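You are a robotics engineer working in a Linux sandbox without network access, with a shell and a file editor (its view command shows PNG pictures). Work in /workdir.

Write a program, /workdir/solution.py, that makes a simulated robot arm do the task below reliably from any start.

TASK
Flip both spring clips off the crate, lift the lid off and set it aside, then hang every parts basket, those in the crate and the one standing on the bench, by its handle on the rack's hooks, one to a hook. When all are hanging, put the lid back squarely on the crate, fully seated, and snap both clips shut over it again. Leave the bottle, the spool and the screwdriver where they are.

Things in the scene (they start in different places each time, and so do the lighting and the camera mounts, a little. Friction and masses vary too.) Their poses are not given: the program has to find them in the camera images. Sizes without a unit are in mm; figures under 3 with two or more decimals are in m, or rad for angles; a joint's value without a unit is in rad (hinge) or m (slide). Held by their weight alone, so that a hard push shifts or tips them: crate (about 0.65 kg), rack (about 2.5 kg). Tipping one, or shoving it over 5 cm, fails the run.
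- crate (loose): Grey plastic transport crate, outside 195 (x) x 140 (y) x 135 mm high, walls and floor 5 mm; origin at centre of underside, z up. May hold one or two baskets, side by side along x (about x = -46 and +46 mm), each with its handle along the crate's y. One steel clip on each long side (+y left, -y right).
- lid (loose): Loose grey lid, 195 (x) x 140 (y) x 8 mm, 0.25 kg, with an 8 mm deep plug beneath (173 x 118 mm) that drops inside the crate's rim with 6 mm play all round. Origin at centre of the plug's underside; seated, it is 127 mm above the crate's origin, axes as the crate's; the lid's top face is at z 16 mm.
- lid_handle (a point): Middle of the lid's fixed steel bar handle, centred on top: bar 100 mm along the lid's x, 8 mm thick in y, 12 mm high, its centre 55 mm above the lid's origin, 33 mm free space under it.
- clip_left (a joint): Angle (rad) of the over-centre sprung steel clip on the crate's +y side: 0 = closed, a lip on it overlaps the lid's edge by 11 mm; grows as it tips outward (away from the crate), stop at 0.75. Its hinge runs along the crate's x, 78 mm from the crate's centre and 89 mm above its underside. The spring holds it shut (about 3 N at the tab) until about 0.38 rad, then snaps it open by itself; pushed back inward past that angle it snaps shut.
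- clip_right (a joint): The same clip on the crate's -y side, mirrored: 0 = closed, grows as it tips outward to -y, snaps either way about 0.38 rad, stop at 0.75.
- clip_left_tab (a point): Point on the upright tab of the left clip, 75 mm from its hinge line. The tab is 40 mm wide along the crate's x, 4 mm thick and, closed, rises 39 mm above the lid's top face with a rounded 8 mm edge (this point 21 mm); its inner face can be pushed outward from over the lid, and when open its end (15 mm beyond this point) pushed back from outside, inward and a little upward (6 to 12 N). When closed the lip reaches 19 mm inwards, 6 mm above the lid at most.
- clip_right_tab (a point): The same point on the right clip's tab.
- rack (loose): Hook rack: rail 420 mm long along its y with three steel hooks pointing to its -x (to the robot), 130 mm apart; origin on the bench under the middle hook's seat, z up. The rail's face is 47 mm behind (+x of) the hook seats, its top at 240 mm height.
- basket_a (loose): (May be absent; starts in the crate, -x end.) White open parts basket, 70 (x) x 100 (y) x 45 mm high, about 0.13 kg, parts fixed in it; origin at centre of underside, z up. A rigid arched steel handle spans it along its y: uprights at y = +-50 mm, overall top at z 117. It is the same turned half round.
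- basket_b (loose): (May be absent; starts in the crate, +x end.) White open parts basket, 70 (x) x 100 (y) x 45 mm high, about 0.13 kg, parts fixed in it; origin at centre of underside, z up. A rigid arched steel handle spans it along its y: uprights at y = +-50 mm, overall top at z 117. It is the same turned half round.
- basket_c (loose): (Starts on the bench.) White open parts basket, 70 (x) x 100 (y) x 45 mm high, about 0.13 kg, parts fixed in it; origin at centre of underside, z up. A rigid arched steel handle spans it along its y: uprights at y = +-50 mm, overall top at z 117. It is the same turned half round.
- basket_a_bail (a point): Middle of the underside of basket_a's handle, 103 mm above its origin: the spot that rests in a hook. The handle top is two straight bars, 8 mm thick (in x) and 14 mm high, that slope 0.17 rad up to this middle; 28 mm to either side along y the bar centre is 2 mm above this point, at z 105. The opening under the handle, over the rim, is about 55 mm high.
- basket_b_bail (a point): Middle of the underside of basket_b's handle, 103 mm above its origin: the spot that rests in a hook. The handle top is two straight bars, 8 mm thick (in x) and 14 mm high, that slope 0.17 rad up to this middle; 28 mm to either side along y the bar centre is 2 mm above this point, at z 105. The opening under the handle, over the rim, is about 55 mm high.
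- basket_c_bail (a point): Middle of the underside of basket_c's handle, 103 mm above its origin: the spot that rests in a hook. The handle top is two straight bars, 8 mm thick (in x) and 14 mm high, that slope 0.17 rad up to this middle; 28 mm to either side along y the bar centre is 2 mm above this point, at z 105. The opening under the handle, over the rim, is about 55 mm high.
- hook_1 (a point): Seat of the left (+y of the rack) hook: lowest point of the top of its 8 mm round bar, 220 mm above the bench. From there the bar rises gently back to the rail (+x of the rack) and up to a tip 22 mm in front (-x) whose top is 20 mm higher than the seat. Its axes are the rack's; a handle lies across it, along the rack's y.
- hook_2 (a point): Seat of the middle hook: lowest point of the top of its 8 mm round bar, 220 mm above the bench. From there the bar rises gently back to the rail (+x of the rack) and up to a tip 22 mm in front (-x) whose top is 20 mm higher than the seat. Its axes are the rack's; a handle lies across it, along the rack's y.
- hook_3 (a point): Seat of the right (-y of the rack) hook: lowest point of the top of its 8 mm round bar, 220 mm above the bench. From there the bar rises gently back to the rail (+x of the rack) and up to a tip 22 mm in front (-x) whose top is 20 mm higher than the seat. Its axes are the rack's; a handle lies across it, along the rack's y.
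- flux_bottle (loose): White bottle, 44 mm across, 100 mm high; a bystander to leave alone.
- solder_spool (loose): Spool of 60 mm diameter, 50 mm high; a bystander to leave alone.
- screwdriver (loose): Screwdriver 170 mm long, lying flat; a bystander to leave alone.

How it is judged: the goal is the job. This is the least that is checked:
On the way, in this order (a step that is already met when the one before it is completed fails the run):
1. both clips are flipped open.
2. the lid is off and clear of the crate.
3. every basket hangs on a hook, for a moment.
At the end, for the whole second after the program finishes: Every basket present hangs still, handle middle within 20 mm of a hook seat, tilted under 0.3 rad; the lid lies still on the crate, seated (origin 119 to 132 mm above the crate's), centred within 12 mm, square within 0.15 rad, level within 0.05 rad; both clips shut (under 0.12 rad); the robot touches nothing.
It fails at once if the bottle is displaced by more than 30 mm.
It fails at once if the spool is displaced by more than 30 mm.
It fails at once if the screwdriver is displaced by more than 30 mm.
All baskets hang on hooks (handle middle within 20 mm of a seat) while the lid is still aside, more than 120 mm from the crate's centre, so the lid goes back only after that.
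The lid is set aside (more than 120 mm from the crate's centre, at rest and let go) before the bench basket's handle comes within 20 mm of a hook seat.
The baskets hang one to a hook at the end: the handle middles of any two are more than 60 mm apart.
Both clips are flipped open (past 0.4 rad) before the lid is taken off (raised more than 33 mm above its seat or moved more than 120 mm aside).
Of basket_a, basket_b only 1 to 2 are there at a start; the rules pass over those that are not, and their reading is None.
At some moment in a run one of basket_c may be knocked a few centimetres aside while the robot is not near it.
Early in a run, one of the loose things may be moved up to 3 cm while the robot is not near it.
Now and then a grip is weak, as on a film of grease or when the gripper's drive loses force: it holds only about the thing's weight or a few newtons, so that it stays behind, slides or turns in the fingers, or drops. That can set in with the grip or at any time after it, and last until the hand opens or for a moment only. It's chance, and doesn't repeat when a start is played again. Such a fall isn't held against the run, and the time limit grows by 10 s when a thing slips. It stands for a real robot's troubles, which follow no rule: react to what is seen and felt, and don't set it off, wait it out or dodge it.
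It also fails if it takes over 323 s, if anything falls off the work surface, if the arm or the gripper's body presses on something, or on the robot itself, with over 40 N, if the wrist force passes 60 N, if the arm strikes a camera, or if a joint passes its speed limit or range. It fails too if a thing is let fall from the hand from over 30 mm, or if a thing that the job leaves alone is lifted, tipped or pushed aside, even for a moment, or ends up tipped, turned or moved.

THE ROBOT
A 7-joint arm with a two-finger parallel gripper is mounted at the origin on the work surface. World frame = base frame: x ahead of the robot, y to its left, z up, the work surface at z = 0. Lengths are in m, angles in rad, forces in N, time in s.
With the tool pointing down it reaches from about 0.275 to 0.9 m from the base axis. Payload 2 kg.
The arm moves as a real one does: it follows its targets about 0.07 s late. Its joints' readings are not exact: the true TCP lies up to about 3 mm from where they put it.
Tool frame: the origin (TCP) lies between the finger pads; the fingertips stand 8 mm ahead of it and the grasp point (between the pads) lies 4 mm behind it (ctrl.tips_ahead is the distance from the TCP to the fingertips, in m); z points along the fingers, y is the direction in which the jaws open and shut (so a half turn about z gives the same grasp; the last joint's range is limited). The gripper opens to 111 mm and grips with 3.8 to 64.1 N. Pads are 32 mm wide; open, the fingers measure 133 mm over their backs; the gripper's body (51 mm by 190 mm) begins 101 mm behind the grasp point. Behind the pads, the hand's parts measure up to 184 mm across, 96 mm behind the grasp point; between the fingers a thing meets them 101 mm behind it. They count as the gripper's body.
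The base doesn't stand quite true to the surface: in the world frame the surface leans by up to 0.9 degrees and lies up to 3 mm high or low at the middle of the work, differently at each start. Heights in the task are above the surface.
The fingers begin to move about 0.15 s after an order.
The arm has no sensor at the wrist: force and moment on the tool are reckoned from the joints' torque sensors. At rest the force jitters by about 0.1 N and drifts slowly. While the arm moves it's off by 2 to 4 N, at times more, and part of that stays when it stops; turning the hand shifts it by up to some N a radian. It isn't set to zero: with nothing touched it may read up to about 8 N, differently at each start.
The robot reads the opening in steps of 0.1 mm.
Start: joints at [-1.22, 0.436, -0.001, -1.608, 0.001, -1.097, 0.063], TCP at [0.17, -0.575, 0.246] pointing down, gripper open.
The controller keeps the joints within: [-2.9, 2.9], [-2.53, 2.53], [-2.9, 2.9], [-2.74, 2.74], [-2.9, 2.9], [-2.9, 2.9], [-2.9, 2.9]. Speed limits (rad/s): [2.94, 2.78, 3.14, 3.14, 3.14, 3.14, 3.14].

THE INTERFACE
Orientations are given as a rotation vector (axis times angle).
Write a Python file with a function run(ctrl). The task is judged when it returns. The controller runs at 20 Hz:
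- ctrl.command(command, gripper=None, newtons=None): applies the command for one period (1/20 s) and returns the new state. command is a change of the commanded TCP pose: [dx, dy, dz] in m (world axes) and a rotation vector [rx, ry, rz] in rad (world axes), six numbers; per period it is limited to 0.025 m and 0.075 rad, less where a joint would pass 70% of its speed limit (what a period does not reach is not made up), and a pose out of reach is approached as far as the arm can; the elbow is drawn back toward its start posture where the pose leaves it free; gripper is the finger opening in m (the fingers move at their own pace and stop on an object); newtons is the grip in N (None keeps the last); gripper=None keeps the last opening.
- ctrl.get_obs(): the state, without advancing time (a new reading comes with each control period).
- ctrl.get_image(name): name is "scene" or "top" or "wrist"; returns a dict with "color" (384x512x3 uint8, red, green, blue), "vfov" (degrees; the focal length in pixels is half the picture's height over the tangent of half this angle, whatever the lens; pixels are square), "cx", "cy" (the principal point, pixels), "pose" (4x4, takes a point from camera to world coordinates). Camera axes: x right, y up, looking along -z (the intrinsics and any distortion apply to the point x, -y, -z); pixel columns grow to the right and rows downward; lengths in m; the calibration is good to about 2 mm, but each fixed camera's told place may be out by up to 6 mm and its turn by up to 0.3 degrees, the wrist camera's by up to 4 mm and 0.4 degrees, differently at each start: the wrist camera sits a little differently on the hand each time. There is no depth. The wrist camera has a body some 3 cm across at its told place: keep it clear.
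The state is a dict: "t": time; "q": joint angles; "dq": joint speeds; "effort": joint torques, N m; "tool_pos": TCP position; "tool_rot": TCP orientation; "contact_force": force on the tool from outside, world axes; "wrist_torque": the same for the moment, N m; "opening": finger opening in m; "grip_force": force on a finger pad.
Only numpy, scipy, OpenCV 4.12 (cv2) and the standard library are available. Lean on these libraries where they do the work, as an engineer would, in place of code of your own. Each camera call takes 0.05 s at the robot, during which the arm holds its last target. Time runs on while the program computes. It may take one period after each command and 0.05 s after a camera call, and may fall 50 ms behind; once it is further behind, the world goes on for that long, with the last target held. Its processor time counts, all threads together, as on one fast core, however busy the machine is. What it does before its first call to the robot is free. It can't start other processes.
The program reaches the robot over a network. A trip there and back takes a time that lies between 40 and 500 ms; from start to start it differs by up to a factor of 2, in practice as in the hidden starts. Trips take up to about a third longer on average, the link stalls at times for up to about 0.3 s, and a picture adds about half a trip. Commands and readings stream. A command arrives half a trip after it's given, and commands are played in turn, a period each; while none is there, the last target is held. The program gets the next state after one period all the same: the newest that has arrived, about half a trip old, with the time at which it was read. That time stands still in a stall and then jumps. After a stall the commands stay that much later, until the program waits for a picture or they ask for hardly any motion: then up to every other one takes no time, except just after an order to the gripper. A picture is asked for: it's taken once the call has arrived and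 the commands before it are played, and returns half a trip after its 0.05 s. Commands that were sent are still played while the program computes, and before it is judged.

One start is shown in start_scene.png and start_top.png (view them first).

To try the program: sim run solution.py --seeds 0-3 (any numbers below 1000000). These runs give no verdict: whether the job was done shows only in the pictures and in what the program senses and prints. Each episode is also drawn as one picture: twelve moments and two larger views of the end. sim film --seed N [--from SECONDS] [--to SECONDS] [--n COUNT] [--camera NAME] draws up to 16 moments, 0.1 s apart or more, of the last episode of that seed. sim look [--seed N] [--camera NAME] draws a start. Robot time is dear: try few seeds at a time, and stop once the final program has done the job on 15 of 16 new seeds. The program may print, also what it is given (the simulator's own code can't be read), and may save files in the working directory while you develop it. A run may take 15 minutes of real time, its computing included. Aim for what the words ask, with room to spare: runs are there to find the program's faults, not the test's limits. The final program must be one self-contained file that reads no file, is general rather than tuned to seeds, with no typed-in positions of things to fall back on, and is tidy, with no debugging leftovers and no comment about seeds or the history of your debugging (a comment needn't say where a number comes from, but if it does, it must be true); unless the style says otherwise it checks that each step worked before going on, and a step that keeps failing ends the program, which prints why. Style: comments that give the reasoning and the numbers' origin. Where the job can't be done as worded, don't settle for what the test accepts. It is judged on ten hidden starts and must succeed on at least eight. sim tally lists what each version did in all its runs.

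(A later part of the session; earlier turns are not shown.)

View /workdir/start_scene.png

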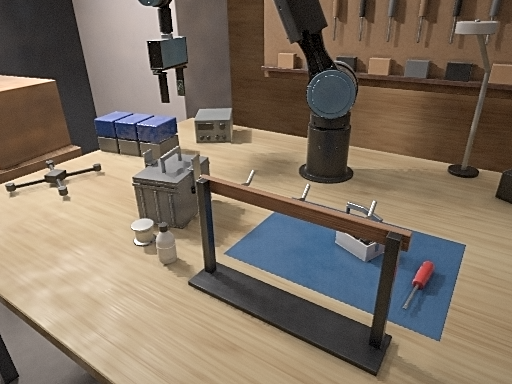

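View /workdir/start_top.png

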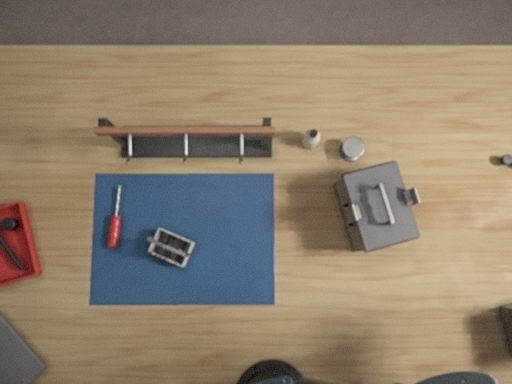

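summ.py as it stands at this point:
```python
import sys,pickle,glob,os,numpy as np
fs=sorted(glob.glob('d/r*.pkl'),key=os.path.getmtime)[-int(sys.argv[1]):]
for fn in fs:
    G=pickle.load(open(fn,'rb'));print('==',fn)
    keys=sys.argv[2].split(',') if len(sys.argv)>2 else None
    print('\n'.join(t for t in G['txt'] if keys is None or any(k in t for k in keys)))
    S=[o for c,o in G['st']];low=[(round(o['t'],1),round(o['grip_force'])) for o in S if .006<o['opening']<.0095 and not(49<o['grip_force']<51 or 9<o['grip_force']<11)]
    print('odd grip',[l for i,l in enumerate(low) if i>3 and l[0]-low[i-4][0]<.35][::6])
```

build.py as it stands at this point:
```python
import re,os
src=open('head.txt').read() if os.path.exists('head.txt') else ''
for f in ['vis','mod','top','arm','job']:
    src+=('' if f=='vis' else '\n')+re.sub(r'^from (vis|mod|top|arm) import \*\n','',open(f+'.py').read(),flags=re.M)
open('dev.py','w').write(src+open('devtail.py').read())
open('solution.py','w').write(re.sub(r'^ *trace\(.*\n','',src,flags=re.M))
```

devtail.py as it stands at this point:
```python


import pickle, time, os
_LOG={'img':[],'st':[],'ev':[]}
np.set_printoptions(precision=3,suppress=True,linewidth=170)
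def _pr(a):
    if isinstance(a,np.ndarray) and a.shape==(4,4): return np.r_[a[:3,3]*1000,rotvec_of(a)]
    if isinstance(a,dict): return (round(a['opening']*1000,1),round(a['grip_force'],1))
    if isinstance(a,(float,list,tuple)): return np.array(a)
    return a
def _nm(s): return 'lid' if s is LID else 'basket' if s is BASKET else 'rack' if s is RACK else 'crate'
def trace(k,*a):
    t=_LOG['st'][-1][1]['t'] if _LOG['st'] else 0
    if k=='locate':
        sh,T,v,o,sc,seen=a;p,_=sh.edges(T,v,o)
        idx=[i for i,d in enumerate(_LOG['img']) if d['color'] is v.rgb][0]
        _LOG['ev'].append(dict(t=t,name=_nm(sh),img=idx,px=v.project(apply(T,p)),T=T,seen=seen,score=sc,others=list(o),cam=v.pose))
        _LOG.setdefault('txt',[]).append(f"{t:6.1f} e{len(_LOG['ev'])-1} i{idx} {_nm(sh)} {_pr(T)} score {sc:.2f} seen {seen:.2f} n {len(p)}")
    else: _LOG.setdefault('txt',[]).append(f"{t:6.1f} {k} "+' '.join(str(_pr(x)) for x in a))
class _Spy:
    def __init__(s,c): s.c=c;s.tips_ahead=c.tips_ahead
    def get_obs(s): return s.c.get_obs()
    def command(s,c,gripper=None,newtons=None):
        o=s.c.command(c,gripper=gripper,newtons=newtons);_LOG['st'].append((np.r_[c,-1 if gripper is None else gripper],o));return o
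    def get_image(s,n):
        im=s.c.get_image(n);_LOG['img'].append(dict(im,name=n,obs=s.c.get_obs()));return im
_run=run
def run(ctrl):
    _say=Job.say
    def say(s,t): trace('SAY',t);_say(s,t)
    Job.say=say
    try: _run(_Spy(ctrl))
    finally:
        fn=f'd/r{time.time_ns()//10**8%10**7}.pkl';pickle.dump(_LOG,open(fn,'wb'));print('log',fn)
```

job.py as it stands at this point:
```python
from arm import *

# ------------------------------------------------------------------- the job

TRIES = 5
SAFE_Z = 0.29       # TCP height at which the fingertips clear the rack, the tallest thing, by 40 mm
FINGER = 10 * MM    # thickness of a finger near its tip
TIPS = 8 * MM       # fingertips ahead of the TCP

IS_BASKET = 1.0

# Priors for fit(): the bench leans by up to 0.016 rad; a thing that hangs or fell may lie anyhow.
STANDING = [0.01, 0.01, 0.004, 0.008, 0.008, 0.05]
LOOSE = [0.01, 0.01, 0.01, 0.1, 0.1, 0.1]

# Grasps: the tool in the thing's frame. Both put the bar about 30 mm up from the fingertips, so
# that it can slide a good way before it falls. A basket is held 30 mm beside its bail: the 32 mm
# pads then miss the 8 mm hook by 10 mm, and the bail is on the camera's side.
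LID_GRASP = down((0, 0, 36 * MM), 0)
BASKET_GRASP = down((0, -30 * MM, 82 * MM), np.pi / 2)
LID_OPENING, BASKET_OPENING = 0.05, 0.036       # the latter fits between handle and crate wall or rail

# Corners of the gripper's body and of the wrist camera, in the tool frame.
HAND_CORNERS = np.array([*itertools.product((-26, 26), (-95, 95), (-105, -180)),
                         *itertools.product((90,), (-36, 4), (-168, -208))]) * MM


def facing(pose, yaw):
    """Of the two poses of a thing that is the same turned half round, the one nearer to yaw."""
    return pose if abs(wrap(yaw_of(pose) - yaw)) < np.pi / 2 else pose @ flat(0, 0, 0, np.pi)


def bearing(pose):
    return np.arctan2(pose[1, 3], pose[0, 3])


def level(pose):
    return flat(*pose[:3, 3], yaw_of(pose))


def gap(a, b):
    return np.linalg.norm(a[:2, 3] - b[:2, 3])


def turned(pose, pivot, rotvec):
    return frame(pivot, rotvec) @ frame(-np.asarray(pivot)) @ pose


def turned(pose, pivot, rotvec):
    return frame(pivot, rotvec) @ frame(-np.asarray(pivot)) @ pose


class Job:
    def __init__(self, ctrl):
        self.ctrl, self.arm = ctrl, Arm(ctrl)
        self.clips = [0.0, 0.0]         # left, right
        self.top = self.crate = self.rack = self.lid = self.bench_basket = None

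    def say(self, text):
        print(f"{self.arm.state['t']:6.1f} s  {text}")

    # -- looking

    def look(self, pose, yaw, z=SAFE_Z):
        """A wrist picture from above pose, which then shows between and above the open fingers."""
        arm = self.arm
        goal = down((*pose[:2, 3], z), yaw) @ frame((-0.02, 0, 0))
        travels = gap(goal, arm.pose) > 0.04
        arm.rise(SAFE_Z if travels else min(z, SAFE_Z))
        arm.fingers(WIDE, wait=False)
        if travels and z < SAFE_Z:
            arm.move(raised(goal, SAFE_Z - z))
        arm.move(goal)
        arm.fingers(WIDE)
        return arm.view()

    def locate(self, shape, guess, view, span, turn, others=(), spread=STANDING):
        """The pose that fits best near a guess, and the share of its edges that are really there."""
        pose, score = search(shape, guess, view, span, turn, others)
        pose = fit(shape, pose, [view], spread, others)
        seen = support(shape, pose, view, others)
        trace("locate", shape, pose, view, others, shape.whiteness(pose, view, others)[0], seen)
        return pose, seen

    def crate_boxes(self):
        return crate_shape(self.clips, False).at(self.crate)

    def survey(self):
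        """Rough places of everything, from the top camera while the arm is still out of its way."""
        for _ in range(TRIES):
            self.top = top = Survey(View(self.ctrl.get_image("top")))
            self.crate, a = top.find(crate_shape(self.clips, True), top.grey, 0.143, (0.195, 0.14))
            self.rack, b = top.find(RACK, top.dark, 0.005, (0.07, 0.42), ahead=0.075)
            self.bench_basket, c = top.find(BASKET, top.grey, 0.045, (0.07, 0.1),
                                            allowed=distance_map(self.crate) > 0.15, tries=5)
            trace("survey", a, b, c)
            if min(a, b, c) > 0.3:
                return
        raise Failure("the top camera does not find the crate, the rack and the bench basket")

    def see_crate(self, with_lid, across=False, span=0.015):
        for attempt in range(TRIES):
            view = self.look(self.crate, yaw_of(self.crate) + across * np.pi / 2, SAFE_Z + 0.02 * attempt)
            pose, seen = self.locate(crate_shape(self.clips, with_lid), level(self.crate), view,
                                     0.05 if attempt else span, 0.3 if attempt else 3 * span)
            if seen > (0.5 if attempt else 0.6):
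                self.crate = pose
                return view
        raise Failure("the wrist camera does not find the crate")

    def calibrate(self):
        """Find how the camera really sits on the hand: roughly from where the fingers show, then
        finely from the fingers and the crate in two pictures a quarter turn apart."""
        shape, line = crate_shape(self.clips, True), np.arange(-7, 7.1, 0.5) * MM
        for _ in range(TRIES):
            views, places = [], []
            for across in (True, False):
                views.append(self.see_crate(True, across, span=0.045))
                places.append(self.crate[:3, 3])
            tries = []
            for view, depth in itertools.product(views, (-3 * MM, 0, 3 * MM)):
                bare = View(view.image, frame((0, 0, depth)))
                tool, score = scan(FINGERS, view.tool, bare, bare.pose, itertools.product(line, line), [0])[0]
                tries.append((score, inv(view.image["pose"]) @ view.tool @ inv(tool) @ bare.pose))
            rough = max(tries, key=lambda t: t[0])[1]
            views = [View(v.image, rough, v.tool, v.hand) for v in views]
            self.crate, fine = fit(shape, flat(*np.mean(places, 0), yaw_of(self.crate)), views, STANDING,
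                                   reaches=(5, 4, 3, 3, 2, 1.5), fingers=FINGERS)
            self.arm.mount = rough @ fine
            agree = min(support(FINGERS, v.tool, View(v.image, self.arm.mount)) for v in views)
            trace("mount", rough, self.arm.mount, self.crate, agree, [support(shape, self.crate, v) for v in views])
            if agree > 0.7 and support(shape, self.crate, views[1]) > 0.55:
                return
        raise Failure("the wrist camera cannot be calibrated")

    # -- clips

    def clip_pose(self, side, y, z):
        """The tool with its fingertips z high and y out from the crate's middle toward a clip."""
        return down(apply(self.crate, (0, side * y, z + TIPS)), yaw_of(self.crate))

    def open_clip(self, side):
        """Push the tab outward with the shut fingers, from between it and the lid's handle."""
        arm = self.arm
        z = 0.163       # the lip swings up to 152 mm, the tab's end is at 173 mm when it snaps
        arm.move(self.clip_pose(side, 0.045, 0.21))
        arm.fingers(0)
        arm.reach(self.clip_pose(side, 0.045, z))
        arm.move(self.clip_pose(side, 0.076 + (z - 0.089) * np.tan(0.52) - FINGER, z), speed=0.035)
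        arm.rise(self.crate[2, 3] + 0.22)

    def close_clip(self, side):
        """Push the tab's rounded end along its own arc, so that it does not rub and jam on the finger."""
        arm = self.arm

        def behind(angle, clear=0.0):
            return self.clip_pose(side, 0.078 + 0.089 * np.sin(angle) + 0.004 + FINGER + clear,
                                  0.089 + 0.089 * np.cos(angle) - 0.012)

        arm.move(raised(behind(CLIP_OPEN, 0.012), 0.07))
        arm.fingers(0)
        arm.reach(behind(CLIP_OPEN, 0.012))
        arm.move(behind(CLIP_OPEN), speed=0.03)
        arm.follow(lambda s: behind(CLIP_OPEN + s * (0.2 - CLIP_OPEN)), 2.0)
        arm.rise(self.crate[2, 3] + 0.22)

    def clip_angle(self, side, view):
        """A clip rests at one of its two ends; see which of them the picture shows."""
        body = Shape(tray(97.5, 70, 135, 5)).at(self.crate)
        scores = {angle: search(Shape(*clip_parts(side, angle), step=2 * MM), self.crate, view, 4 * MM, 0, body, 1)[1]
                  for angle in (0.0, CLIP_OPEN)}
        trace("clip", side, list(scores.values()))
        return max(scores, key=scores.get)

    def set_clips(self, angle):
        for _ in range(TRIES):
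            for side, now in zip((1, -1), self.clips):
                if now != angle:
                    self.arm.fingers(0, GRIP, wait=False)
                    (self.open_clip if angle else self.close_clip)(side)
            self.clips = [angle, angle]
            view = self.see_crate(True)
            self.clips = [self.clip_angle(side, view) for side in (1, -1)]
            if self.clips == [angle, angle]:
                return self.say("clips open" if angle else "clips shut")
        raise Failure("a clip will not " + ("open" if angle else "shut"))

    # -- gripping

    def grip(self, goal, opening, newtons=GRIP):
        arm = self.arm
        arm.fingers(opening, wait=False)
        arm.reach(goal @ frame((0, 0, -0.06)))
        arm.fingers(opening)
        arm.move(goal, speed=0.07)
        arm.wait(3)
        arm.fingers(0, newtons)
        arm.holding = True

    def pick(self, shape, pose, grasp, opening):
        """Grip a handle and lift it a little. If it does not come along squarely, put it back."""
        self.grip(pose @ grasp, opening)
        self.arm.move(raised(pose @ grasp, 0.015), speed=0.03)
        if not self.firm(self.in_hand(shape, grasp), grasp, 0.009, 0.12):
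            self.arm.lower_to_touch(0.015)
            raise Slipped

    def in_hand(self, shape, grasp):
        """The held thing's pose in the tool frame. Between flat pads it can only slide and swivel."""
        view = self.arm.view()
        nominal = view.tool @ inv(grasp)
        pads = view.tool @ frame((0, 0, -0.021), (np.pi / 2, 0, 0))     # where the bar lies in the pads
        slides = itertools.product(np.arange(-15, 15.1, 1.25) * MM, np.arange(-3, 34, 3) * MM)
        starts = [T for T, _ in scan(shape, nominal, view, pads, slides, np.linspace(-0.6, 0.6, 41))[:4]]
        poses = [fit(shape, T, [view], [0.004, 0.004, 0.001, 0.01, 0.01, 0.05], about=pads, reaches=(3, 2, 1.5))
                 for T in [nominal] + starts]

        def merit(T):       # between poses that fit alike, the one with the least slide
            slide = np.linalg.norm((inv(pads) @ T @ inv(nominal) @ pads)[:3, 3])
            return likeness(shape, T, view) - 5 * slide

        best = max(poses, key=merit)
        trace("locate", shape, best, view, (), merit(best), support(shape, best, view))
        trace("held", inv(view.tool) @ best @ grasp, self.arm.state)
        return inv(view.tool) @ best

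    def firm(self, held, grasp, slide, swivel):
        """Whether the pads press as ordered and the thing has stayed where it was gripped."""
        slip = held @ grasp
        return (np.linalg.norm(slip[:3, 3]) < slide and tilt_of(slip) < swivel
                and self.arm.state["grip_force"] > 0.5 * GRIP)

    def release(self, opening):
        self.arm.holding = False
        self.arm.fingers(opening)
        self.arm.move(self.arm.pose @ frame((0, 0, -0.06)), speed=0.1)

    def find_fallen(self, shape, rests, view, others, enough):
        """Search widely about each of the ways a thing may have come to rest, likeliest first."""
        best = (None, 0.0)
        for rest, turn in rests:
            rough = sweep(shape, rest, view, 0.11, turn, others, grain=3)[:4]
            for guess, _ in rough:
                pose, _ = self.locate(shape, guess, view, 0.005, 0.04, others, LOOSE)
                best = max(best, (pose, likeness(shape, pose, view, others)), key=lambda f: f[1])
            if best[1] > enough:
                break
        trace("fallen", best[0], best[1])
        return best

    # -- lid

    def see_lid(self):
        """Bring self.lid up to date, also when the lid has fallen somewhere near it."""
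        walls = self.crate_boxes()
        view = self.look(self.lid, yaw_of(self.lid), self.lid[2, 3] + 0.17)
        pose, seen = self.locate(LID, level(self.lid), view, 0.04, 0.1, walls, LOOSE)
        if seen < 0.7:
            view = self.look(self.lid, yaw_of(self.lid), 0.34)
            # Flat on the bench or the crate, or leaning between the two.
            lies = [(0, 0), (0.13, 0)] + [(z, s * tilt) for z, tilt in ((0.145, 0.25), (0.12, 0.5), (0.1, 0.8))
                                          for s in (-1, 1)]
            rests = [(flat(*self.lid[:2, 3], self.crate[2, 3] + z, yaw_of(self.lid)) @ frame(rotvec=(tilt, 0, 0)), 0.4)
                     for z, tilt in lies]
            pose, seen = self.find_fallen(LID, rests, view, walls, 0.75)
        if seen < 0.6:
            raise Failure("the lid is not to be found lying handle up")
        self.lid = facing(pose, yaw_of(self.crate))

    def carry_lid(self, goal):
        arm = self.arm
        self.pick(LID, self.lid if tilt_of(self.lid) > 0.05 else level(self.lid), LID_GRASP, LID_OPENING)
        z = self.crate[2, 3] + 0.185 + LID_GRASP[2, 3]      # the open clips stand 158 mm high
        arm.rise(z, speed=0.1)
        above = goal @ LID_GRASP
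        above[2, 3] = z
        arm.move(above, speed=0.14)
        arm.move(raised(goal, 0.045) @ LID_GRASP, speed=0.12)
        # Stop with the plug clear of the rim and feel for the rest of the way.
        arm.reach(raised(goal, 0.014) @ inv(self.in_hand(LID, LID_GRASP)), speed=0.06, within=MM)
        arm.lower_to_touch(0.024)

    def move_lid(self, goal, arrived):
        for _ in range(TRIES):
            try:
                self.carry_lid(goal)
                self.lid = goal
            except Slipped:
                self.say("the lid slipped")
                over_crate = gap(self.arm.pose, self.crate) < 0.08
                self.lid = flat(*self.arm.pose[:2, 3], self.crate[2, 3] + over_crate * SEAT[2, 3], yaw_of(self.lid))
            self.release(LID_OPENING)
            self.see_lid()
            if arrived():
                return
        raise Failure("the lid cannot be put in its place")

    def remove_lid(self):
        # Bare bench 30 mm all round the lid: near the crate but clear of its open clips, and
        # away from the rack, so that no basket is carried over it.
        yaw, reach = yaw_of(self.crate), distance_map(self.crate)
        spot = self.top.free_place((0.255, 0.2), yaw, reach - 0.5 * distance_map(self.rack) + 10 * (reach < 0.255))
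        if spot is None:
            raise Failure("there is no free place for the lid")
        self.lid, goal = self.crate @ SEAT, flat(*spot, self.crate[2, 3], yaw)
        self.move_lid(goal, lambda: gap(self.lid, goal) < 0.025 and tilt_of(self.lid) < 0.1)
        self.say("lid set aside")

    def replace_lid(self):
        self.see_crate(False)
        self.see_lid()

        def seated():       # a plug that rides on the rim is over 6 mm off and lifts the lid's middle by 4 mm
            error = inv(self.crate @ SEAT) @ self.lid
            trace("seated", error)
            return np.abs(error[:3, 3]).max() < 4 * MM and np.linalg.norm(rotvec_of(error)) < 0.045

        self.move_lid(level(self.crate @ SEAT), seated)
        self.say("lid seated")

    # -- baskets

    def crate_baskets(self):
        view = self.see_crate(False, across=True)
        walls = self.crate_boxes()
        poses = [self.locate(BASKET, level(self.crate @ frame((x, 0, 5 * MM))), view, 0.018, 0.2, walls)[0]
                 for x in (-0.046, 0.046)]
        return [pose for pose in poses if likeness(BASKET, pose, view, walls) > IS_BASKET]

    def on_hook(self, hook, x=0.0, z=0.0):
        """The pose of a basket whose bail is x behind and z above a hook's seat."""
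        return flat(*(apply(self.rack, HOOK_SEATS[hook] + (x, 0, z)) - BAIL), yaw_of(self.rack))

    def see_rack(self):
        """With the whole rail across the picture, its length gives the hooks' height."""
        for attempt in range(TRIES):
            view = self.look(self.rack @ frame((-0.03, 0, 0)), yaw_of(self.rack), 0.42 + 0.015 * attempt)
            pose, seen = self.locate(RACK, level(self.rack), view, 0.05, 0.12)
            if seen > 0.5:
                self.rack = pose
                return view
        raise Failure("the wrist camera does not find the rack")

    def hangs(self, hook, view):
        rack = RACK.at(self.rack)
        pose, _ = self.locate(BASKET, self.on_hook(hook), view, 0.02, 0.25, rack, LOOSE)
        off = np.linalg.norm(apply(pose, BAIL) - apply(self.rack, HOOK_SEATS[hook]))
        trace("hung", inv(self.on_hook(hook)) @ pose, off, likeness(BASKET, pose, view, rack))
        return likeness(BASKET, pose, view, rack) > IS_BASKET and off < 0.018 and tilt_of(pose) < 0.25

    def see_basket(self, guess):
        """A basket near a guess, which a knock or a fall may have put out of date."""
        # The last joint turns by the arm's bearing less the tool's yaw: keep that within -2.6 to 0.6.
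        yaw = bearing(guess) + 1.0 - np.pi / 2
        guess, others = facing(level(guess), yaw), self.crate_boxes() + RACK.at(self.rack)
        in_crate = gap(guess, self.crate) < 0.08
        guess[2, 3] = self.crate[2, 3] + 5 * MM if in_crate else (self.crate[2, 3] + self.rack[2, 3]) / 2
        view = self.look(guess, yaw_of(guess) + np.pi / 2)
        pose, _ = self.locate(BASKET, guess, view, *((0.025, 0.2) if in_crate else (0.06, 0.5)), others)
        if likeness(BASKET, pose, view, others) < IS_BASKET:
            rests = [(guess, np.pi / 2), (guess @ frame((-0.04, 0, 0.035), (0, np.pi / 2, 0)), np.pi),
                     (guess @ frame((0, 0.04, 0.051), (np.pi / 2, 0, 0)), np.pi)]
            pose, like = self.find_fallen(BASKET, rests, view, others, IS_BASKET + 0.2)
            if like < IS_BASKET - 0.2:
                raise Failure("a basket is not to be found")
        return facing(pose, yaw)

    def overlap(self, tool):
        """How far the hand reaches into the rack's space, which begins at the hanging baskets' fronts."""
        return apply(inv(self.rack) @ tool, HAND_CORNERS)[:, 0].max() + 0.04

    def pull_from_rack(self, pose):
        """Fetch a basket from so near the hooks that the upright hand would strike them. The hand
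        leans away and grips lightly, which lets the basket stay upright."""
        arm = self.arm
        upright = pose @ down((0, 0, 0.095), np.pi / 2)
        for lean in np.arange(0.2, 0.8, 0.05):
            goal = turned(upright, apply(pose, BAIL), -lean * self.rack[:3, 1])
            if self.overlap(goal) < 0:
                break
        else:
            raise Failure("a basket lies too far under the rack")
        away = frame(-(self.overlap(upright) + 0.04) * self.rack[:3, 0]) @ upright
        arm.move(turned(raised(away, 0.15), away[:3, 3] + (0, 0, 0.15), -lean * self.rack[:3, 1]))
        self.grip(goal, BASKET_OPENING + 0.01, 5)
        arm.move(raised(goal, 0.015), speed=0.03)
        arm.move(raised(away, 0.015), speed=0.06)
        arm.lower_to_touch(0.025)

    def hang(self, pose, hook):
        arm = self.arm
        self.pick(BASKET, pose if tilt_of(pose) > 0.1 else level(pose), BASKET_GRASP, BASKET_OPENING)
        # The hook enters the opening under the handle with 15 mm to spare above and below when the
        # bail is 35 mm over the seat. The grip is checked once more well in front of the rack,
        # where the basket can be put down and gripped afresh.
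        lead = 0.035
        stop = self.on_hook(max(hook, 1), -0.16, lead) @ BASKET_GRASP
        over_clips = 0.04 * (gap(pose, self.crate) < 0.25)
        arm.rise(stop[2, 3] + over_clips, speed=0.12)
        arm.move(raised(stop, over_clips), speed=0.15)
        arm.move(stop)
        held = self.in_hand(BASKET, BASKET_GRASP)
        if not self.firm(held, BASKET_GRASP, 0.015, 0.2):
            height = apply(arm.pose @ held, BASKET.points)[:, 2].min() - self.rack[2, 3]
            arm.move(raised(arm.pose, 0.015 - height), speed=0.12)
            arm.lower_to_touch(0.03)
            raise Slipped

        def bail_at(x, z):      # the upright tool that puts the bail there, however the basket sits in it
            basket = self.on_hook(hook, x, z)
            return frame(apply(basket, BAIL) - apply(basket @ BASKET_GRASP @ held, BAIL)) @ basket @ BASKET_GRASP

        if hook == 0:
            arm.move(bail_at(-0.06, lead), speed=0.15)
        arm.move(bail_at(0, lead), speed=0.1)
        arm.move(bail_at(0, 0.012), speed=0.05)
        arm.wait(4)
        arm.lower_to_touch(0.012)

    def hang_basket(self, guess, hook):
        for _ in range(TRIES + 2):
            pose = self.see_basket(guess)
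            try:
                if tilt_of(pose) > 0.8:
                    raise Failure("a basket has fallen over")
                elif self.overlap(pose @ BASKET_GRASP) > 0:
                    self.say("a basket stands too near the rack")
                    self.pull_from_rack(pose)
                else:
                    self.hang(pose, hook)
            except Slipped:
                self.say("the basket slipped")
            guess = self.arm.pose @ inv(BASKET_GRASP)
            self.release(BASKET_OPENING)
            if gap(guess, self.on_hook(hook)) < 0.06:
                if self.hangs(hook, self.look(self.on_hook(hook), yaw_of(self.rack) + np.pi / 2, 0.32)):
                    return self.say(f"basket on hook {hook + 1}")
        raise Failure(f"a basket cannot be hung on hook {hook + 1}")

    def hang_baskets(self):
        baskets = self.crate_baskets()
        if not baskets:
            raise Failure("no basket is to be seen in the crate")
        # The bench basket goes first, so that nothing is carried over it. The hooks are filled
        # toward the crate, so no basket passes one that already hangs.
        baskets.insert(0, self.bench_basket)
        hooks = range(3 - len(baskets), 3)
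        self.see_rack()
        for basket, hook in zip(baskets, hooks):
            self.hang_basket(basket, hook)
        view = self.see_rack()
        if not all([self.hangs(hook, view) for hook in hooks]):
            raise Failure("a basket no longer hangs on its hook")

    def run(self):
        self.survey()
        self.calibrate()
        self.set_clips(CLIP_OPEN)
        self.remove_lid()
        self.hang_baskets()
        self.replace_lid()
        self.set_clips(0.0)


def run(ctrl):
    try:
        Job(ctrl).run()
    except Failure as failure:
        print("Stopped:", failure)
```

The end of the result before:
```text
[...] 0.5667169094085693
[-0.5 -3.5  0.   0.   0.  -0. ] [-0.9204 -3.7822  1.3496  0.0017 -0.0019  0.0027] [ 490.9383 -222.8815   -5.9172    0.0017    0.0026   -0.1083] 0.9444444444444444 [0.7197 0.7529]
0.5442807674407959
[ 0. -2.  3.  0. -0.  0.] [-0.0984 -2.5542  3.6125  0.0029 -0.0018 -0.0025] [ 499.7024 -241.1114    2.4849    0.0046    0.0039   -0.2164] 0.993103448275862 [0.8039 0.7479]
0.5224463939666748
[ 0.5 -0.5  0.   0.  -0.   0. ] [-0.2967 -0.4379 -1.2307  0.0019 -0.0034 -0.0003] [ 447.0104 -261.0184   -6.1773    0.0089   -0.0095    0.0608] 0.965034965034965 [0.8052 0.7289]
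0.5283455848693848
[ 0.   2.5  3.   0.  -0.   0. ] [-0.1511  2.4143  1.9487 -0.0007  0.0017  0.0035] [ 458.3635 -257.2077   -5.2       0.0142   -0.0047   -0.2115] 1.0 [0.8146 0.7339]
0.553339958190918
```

```bash
cd /workdir; sed -i 's/^IS_BASKET = 1.0/IS_BASKET = 0.9/' job.py; python3 - <<'E'
s=open('devtail.py').read()
s=s.replace("        o=s.c.command(c,","""        if _INJ and _LOG['st']:
            l=_LOG['st'][-1][1];J=s.job
            if s.k>0:
                s.k-=1
                if s.k==0: gripper=0.0;_INJ.pop(0)
            elif J.arm.holding and eval(_INJ[0],dict(globals(),J=J,p=l['tool_pos'],t=l['t'])):
                gripper=0.02;s.k=8;trace('INJECT',l['tool_pos'])
        o=s.c.command(c,""")
s=s.replace("s.c=c;s.tips","s.k=0;s.c=c;s.tips").replace("class _Spy:","_INJ=[]\nclass _Spy:")
s=s.replace("    Job.say=say\n","    Job.say=say\n    _i=Job.__init__\n    def init(s,c): c.job=s;_i(s,c)\n    Job.__init__=init\n")
open('devtail.py','w').write(s)
E
python3 build.py
cat > inj.sh <<'E'
# usage: inj.sh seed 'python list'
python3 - "$2" > dev_i$1.py <<'P'
import sys;print(open('dev.py').read().replace('_INJ=[]','_INJ='+sys.argv[1]))
P
sim run dev_i$1.py --seeds $1
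E
bash inj.sh 6 '["p[1]>0 and p[0]>J.rack[0,3]-0.11 and p[2]>.2", "-0.05<p[1]<0.0 and p[2]>.25"]'; python3 summ.py 1
```

```text
seed 6: ran (177.67 s, 11.97 s of it while the program computed)
  peaks (forces smoothed over 0.04 s; joint_speed as a share of its limit): {'wrist_N': 27.85, 'joint_speed': 0.55}
  printed:
      24.9 s  clips open
      42.8 s  lid set aside
      72.6 s  basket on hook 2
      76.0 s  a basket stands too near the rack
      97.3 s  the basket slipped
     111.3 s  the basket slipped
     130.8 s  basket on hook 3
     159.9 s  lid seated
     176.0 s  clips shut
    log d/r2212235.pkl
seed 6 drawn, picture: /workdir/pics/film_8_6.png
1 run
== d/r2212235.pkl
   0.0 survey 0.45721420645713806 0.5337663888931274 1.178530216217041
   6.8 e0 i1 crate [ 476.293 -255.738    2.265   -0.001    0.004   -0.058] score 0.00 seen 0.75 n 612
  10.3 e1 i2 crate [ 474.887 -254.306    3.306    0.005    0.008   -0.054] score 0.00 seen 0.73 n 597
  10.3 mount [-1.   0.5 -3.  -0.  -0.  -0. ] [-1.639 -0.045 -1.849  0.003 -0.004  0.   ] [ 475.473 -254.158    1.879    0.004    0.006   -0.053] 0.8802816901408451 [0.784 0.714]
  24.4 e2 i5 crate [ 475.67  -253.495    1.932    0.006    0.005   -0.051] score 0.00 seen 0.80 n 606
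  24.4 clip 1 [0.304 0.534]
  24.4 clip -1 [0.294 0.68 ]
  24.4 SAY clips open
  29.5 e3 i7 lid [ 477.325 -254.472  143.771    0.002   -0.002   -0.047] score 0.94 seen 0.94 n 167
  29.5 held [ 0.655 -0.112  0.257  0.002  0.001 -0.005] (7.0, 50.0)
  34.2 e4 i8 lid [ 396.682 -495.765   46.076    0.002    0.002   -0.047] score 0.92 seen 0.92 n 170
  34.2 held [ 0.859 -0.191  0.829  0.002 -0.001 -0.004] (7.0, 50.0)
  42.3 e5 i10 lid [ 396.293 -495.383    1.48     0.008    0.016   -0.048] score 0.00 seen 0.85 n 293
  42.3 SAY lid set aside
  46.9 e6 i11 crate [ 475.643 -254.547    1.651    0.001    0.004   -0.054] score 0.00 seen 0.82 n 557
  46.9 e7 i11 basket [ 449.237 -234.349    7.605    0.      -0.001    0.006] score 0.26 seen 0.23 n 351
  46.9 e8 i11 basket [ 518.489 -249.013    8.956    0.003   -0.002   -0.027] score 0.47 seen 0.78 n 547
  50.7 e9 i12 rack [599.614 171.553   2.553   0.003   0.009   0.018] score 0.00 seen 0.87 n 688
  54.2 e10 i13 basket [362.906 272.281   3.667   0.001   0.007  -0.061] score 0.71 seen 0.78 n 422
  60.5 e11 i15 basket [362.435 271.329  19.851  -0.001  -0.     -0.058] score 1.47 seen 0.81 n 300
  60.5 held [-0.716 -0.126 -1.796 -0.001 -0.    -0.003] (7.0, 50.0)
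  63.9 e12 i16 basket [441.891 170.329 157.575   0.042  -0.001   0.024] score 1.47 seen 0.82 n 385
  63.9 held [-1.715 -0.101 -0.001 -0.001  0.042 -0.006] (7.0, 50.0)
  65.8 INJECT [0.496 0.139 0.237]
  72.1 e13 i17 basket [606.349 160.246 123.728  -0.019  -0.018   0.002] score 0.63 seen 0.80 n 516
  72.1 hung [  4.51  -10.758   4.185  -0.019  -0.018  -0.015] 0.010067633936253564 1.4331537
  72.1 SAY basket on hook 2
  75.5 e14 i18 basket [ 518.289 -249.342    8.816    0.002    0.004   -0.022] score 0.59 seen 0.81 n 518
  75.5 SAY a basket stands too near the rack
  89.0 e15 i20 basket [ 432.739 -236.744    7.529   -0.       0.005   -0.006] score 0.49 seen 0.66 n 345
  94.5 e16 i22 basket [ 432.002 -257.388   23.482   -0.041    0.004   -0.009] score 1.28 seen 0.85 n 317
  94.5 held [-17.117  -0.236  -2.359   0.003  -0.042   0.002] (7.0, 49.9)
  97.3 SAY the basket slipped
 101.2 e17 i23 basket [ 432.581 -255.521    7.77    -0.004    0.01     0.001] score 0.55 seen 0.85 n 543
 106.5 e18 i25 basket [ 432.491 -256.33    24.733   -0.004    0.001    0.004] score 1.24 seen 0.73 n 296
 106.5 held [-0.492 -0.147 -2.086  0.001 -0.004 -0.002] (7.0, 50.0)
 110.4 INJECT [ 0.442 -0.044  0.278]
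 111.3 SAY the basket slipped
 113.5 e19 i26 basket [423.443  30.697   4.507  -0.002   0.007   0.248] score 0.62 seen 0.89 n 524
 119.8 e20 i28 basket [423.379  29.524  18.887   0.004   0.001   0.252] score 1.37 seen 0.81 n 299
 119.8 held [-1.195  0.125  0.479 -0.     0.004 -0.004] (7.0, 50.0)
 122.5 e21 i29 basket [444.671  36.703 154.636   0.002  -0.001   0.019] score 1.39 seen 0.80 n 297
 122.5 held [-1.438  0.045  1.283 -0.001  0.002 -0.002] (7.0, 50.0)
 130.3 e22 i30 basket [602.859  40.025 121.46   -0.005   0.019   0.017] score 0.60 seen 0.80 n 511
 130.3 hung [-1.101 -0.9    2.311 -0.004  0.019 -0.001] 0.002500543386664515 1.4002204
 130.3 SAY basket on hook 3
 133.6 e23 i31 rack [603.28  171.687   2.817   0.002  -0.004   0.027] score 0.00 seen 0.67 n 675
 133.6 e24 i31 basket [605.328 172.474 121.575   0.03   -0.006  -0.014] score 0.61 seen 0.80 n 424
 133.6 hung [ 2.875  1.254  1.759  0.03  -0.006 -0.04 ] 0.003304149774037857 1.4061332
 133.6 e25 i31 basket [604.273  40.097 120.074  -0.023   0.025   0.014] score 0.50 seen 0.86 n 555
 133.6 hung [-1.708 -1.048  0.567 -0.023  0.025 -0.012] 0.0016612064715853451 1.3648005
 137.6 e26 i32 crate [ 476.562 -253.715    2.114    0.004    0.001   -0.052] score 0.00 seen 0.84 n 695
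 141.3 e27 i33 lid [ 396.282 -495.4      1.516    0.007    0.015   -0.047] score 0.00 seen 0.87 n 294
 146.6 e28 i35 lid [ 394.858 -494.672   15.338    0.002    0.015   -0.046] score 0.95 seen 0.95 n 167
 146.6 held [-0.665 -0.403  0.645  0.001 -0.015 -0.001] (7.0, 50.0)
 151.5 e29 i36 lid [ 475.66  -254.057  173.163    0.001    0.01    -0.047] score 0.95 seen 0.96 n 167
 151.5 held [-0.72  -0.21   0.94   0.001 -0.009 -0.004] (7.0, 50.0)
 159.4 e30 i38 lid [ 478.584 -253.689  130.51     0.008    0.014   -0.048] score 0.00 seen 0.79 n 293
 159.4 seated [1.842 0.673 1.397 0.003 0.013 0.004]
 159.4 SAY lid seated
 175.4 e31 i41 crate [ 476.634 -253.711    2.054    0.001    0.003   -0.048] score 0.00 seen 0.68 n 596
 175.4 clip 1 [0.428 0.122]
 175.4 clip -1 [0.563 0.158]
 175.4 SAY clips shut
odd grip [(82.4, 5), (82.7, 5), (83.0, 5)]
```

```bash
cd /workdir; python3 - <<'E'
s=open('job.py').read()
s=s.replace('''        return apply(inv(self.rack) @ tool, HAND_CORNERS)[:, 0].max() + 0.04
''','''        x, y, _ = apply(inv(self.rack) @ tool, HAND_CORNERS).T
        return x.max() + 0.04 if np.abs(y).min() < 0.23 else -1.0
''')
s=s.replace('''        if likeness(BASKET, pose, view, others) < IS_BASKET:
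''','''        like = likeness(BASKET, pose, view, others)
        if like < SURELY_BASKET:
''')
s=s.replace('''            pose, like = self.find_fallen(BASKET, rests, view, others, IS_BASKET + 0.2)
            if like < IS_BASKET - 0.2:
                raise Failure("a basket is not to be found")
''','''            pose, like = self.find_fallen(BASKET, rests, view, others, SURELY_BASKET, (pose, like))
        if like < IS_BASKET:
            raise Failure("a basket is not to be found")
''')
s=s.replace("others, enough):","others, enough, best):").replace("        best = (None, 0.0)\n","").replace("view, walls, 0.75)","view, walls, 0.75, (pose, seen))")
s=s.replace("IS_BASKET = 0.9\n","IS_BASKET, SURELY_BASKET = 0.9, 1.25\n")
open('job.py','w').write(s)
E
python3 build.py
(bash inj.sh 7 '["p[1]>0 and p[0]>J.rack[0,3]-0.152 and p[2]>.2 and np.linalg.norm(l_v(J))>.02", "J.crate[1,3]+0.02<p[1]<0.0 and p[2]>.25"]'.replace 2>/dev/null) >/dev/null 2>&1 & 
sleep 0; kill %1 2>/dev/null; wait; sim tally | tail -8
```

```text
version 1, p0.py: 1 runs, on seeds 1; peak wrist force 1 N, highest fall 0 mm, largest shift of a thing to be left alone 0 mm
version 2, p1.py: 1 runs, on seeds 1; peak wrist force 3 N, highest fall 0 mm, largest shift of a thing to be left alone 0 mm
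version 3, dev.py: 1 runs, on seeds 1; peak wrist force 33 N, highest fall 6 mm, largest shift of a thing to be left alone 0 mm
version 4, dev.py: 4 runs, on seeds 2-5; peak wrist force 28 N, highest fall 1 mm, largest shift of a thing to be left alone 0 mm
version 5, dev_i6.py: 1 runs, on seeds 6; peak wrist force 28 N, highest fall 135 mm, largest shift of a thing to be left alone 0 mm
The program as it stands hasn't run.
```

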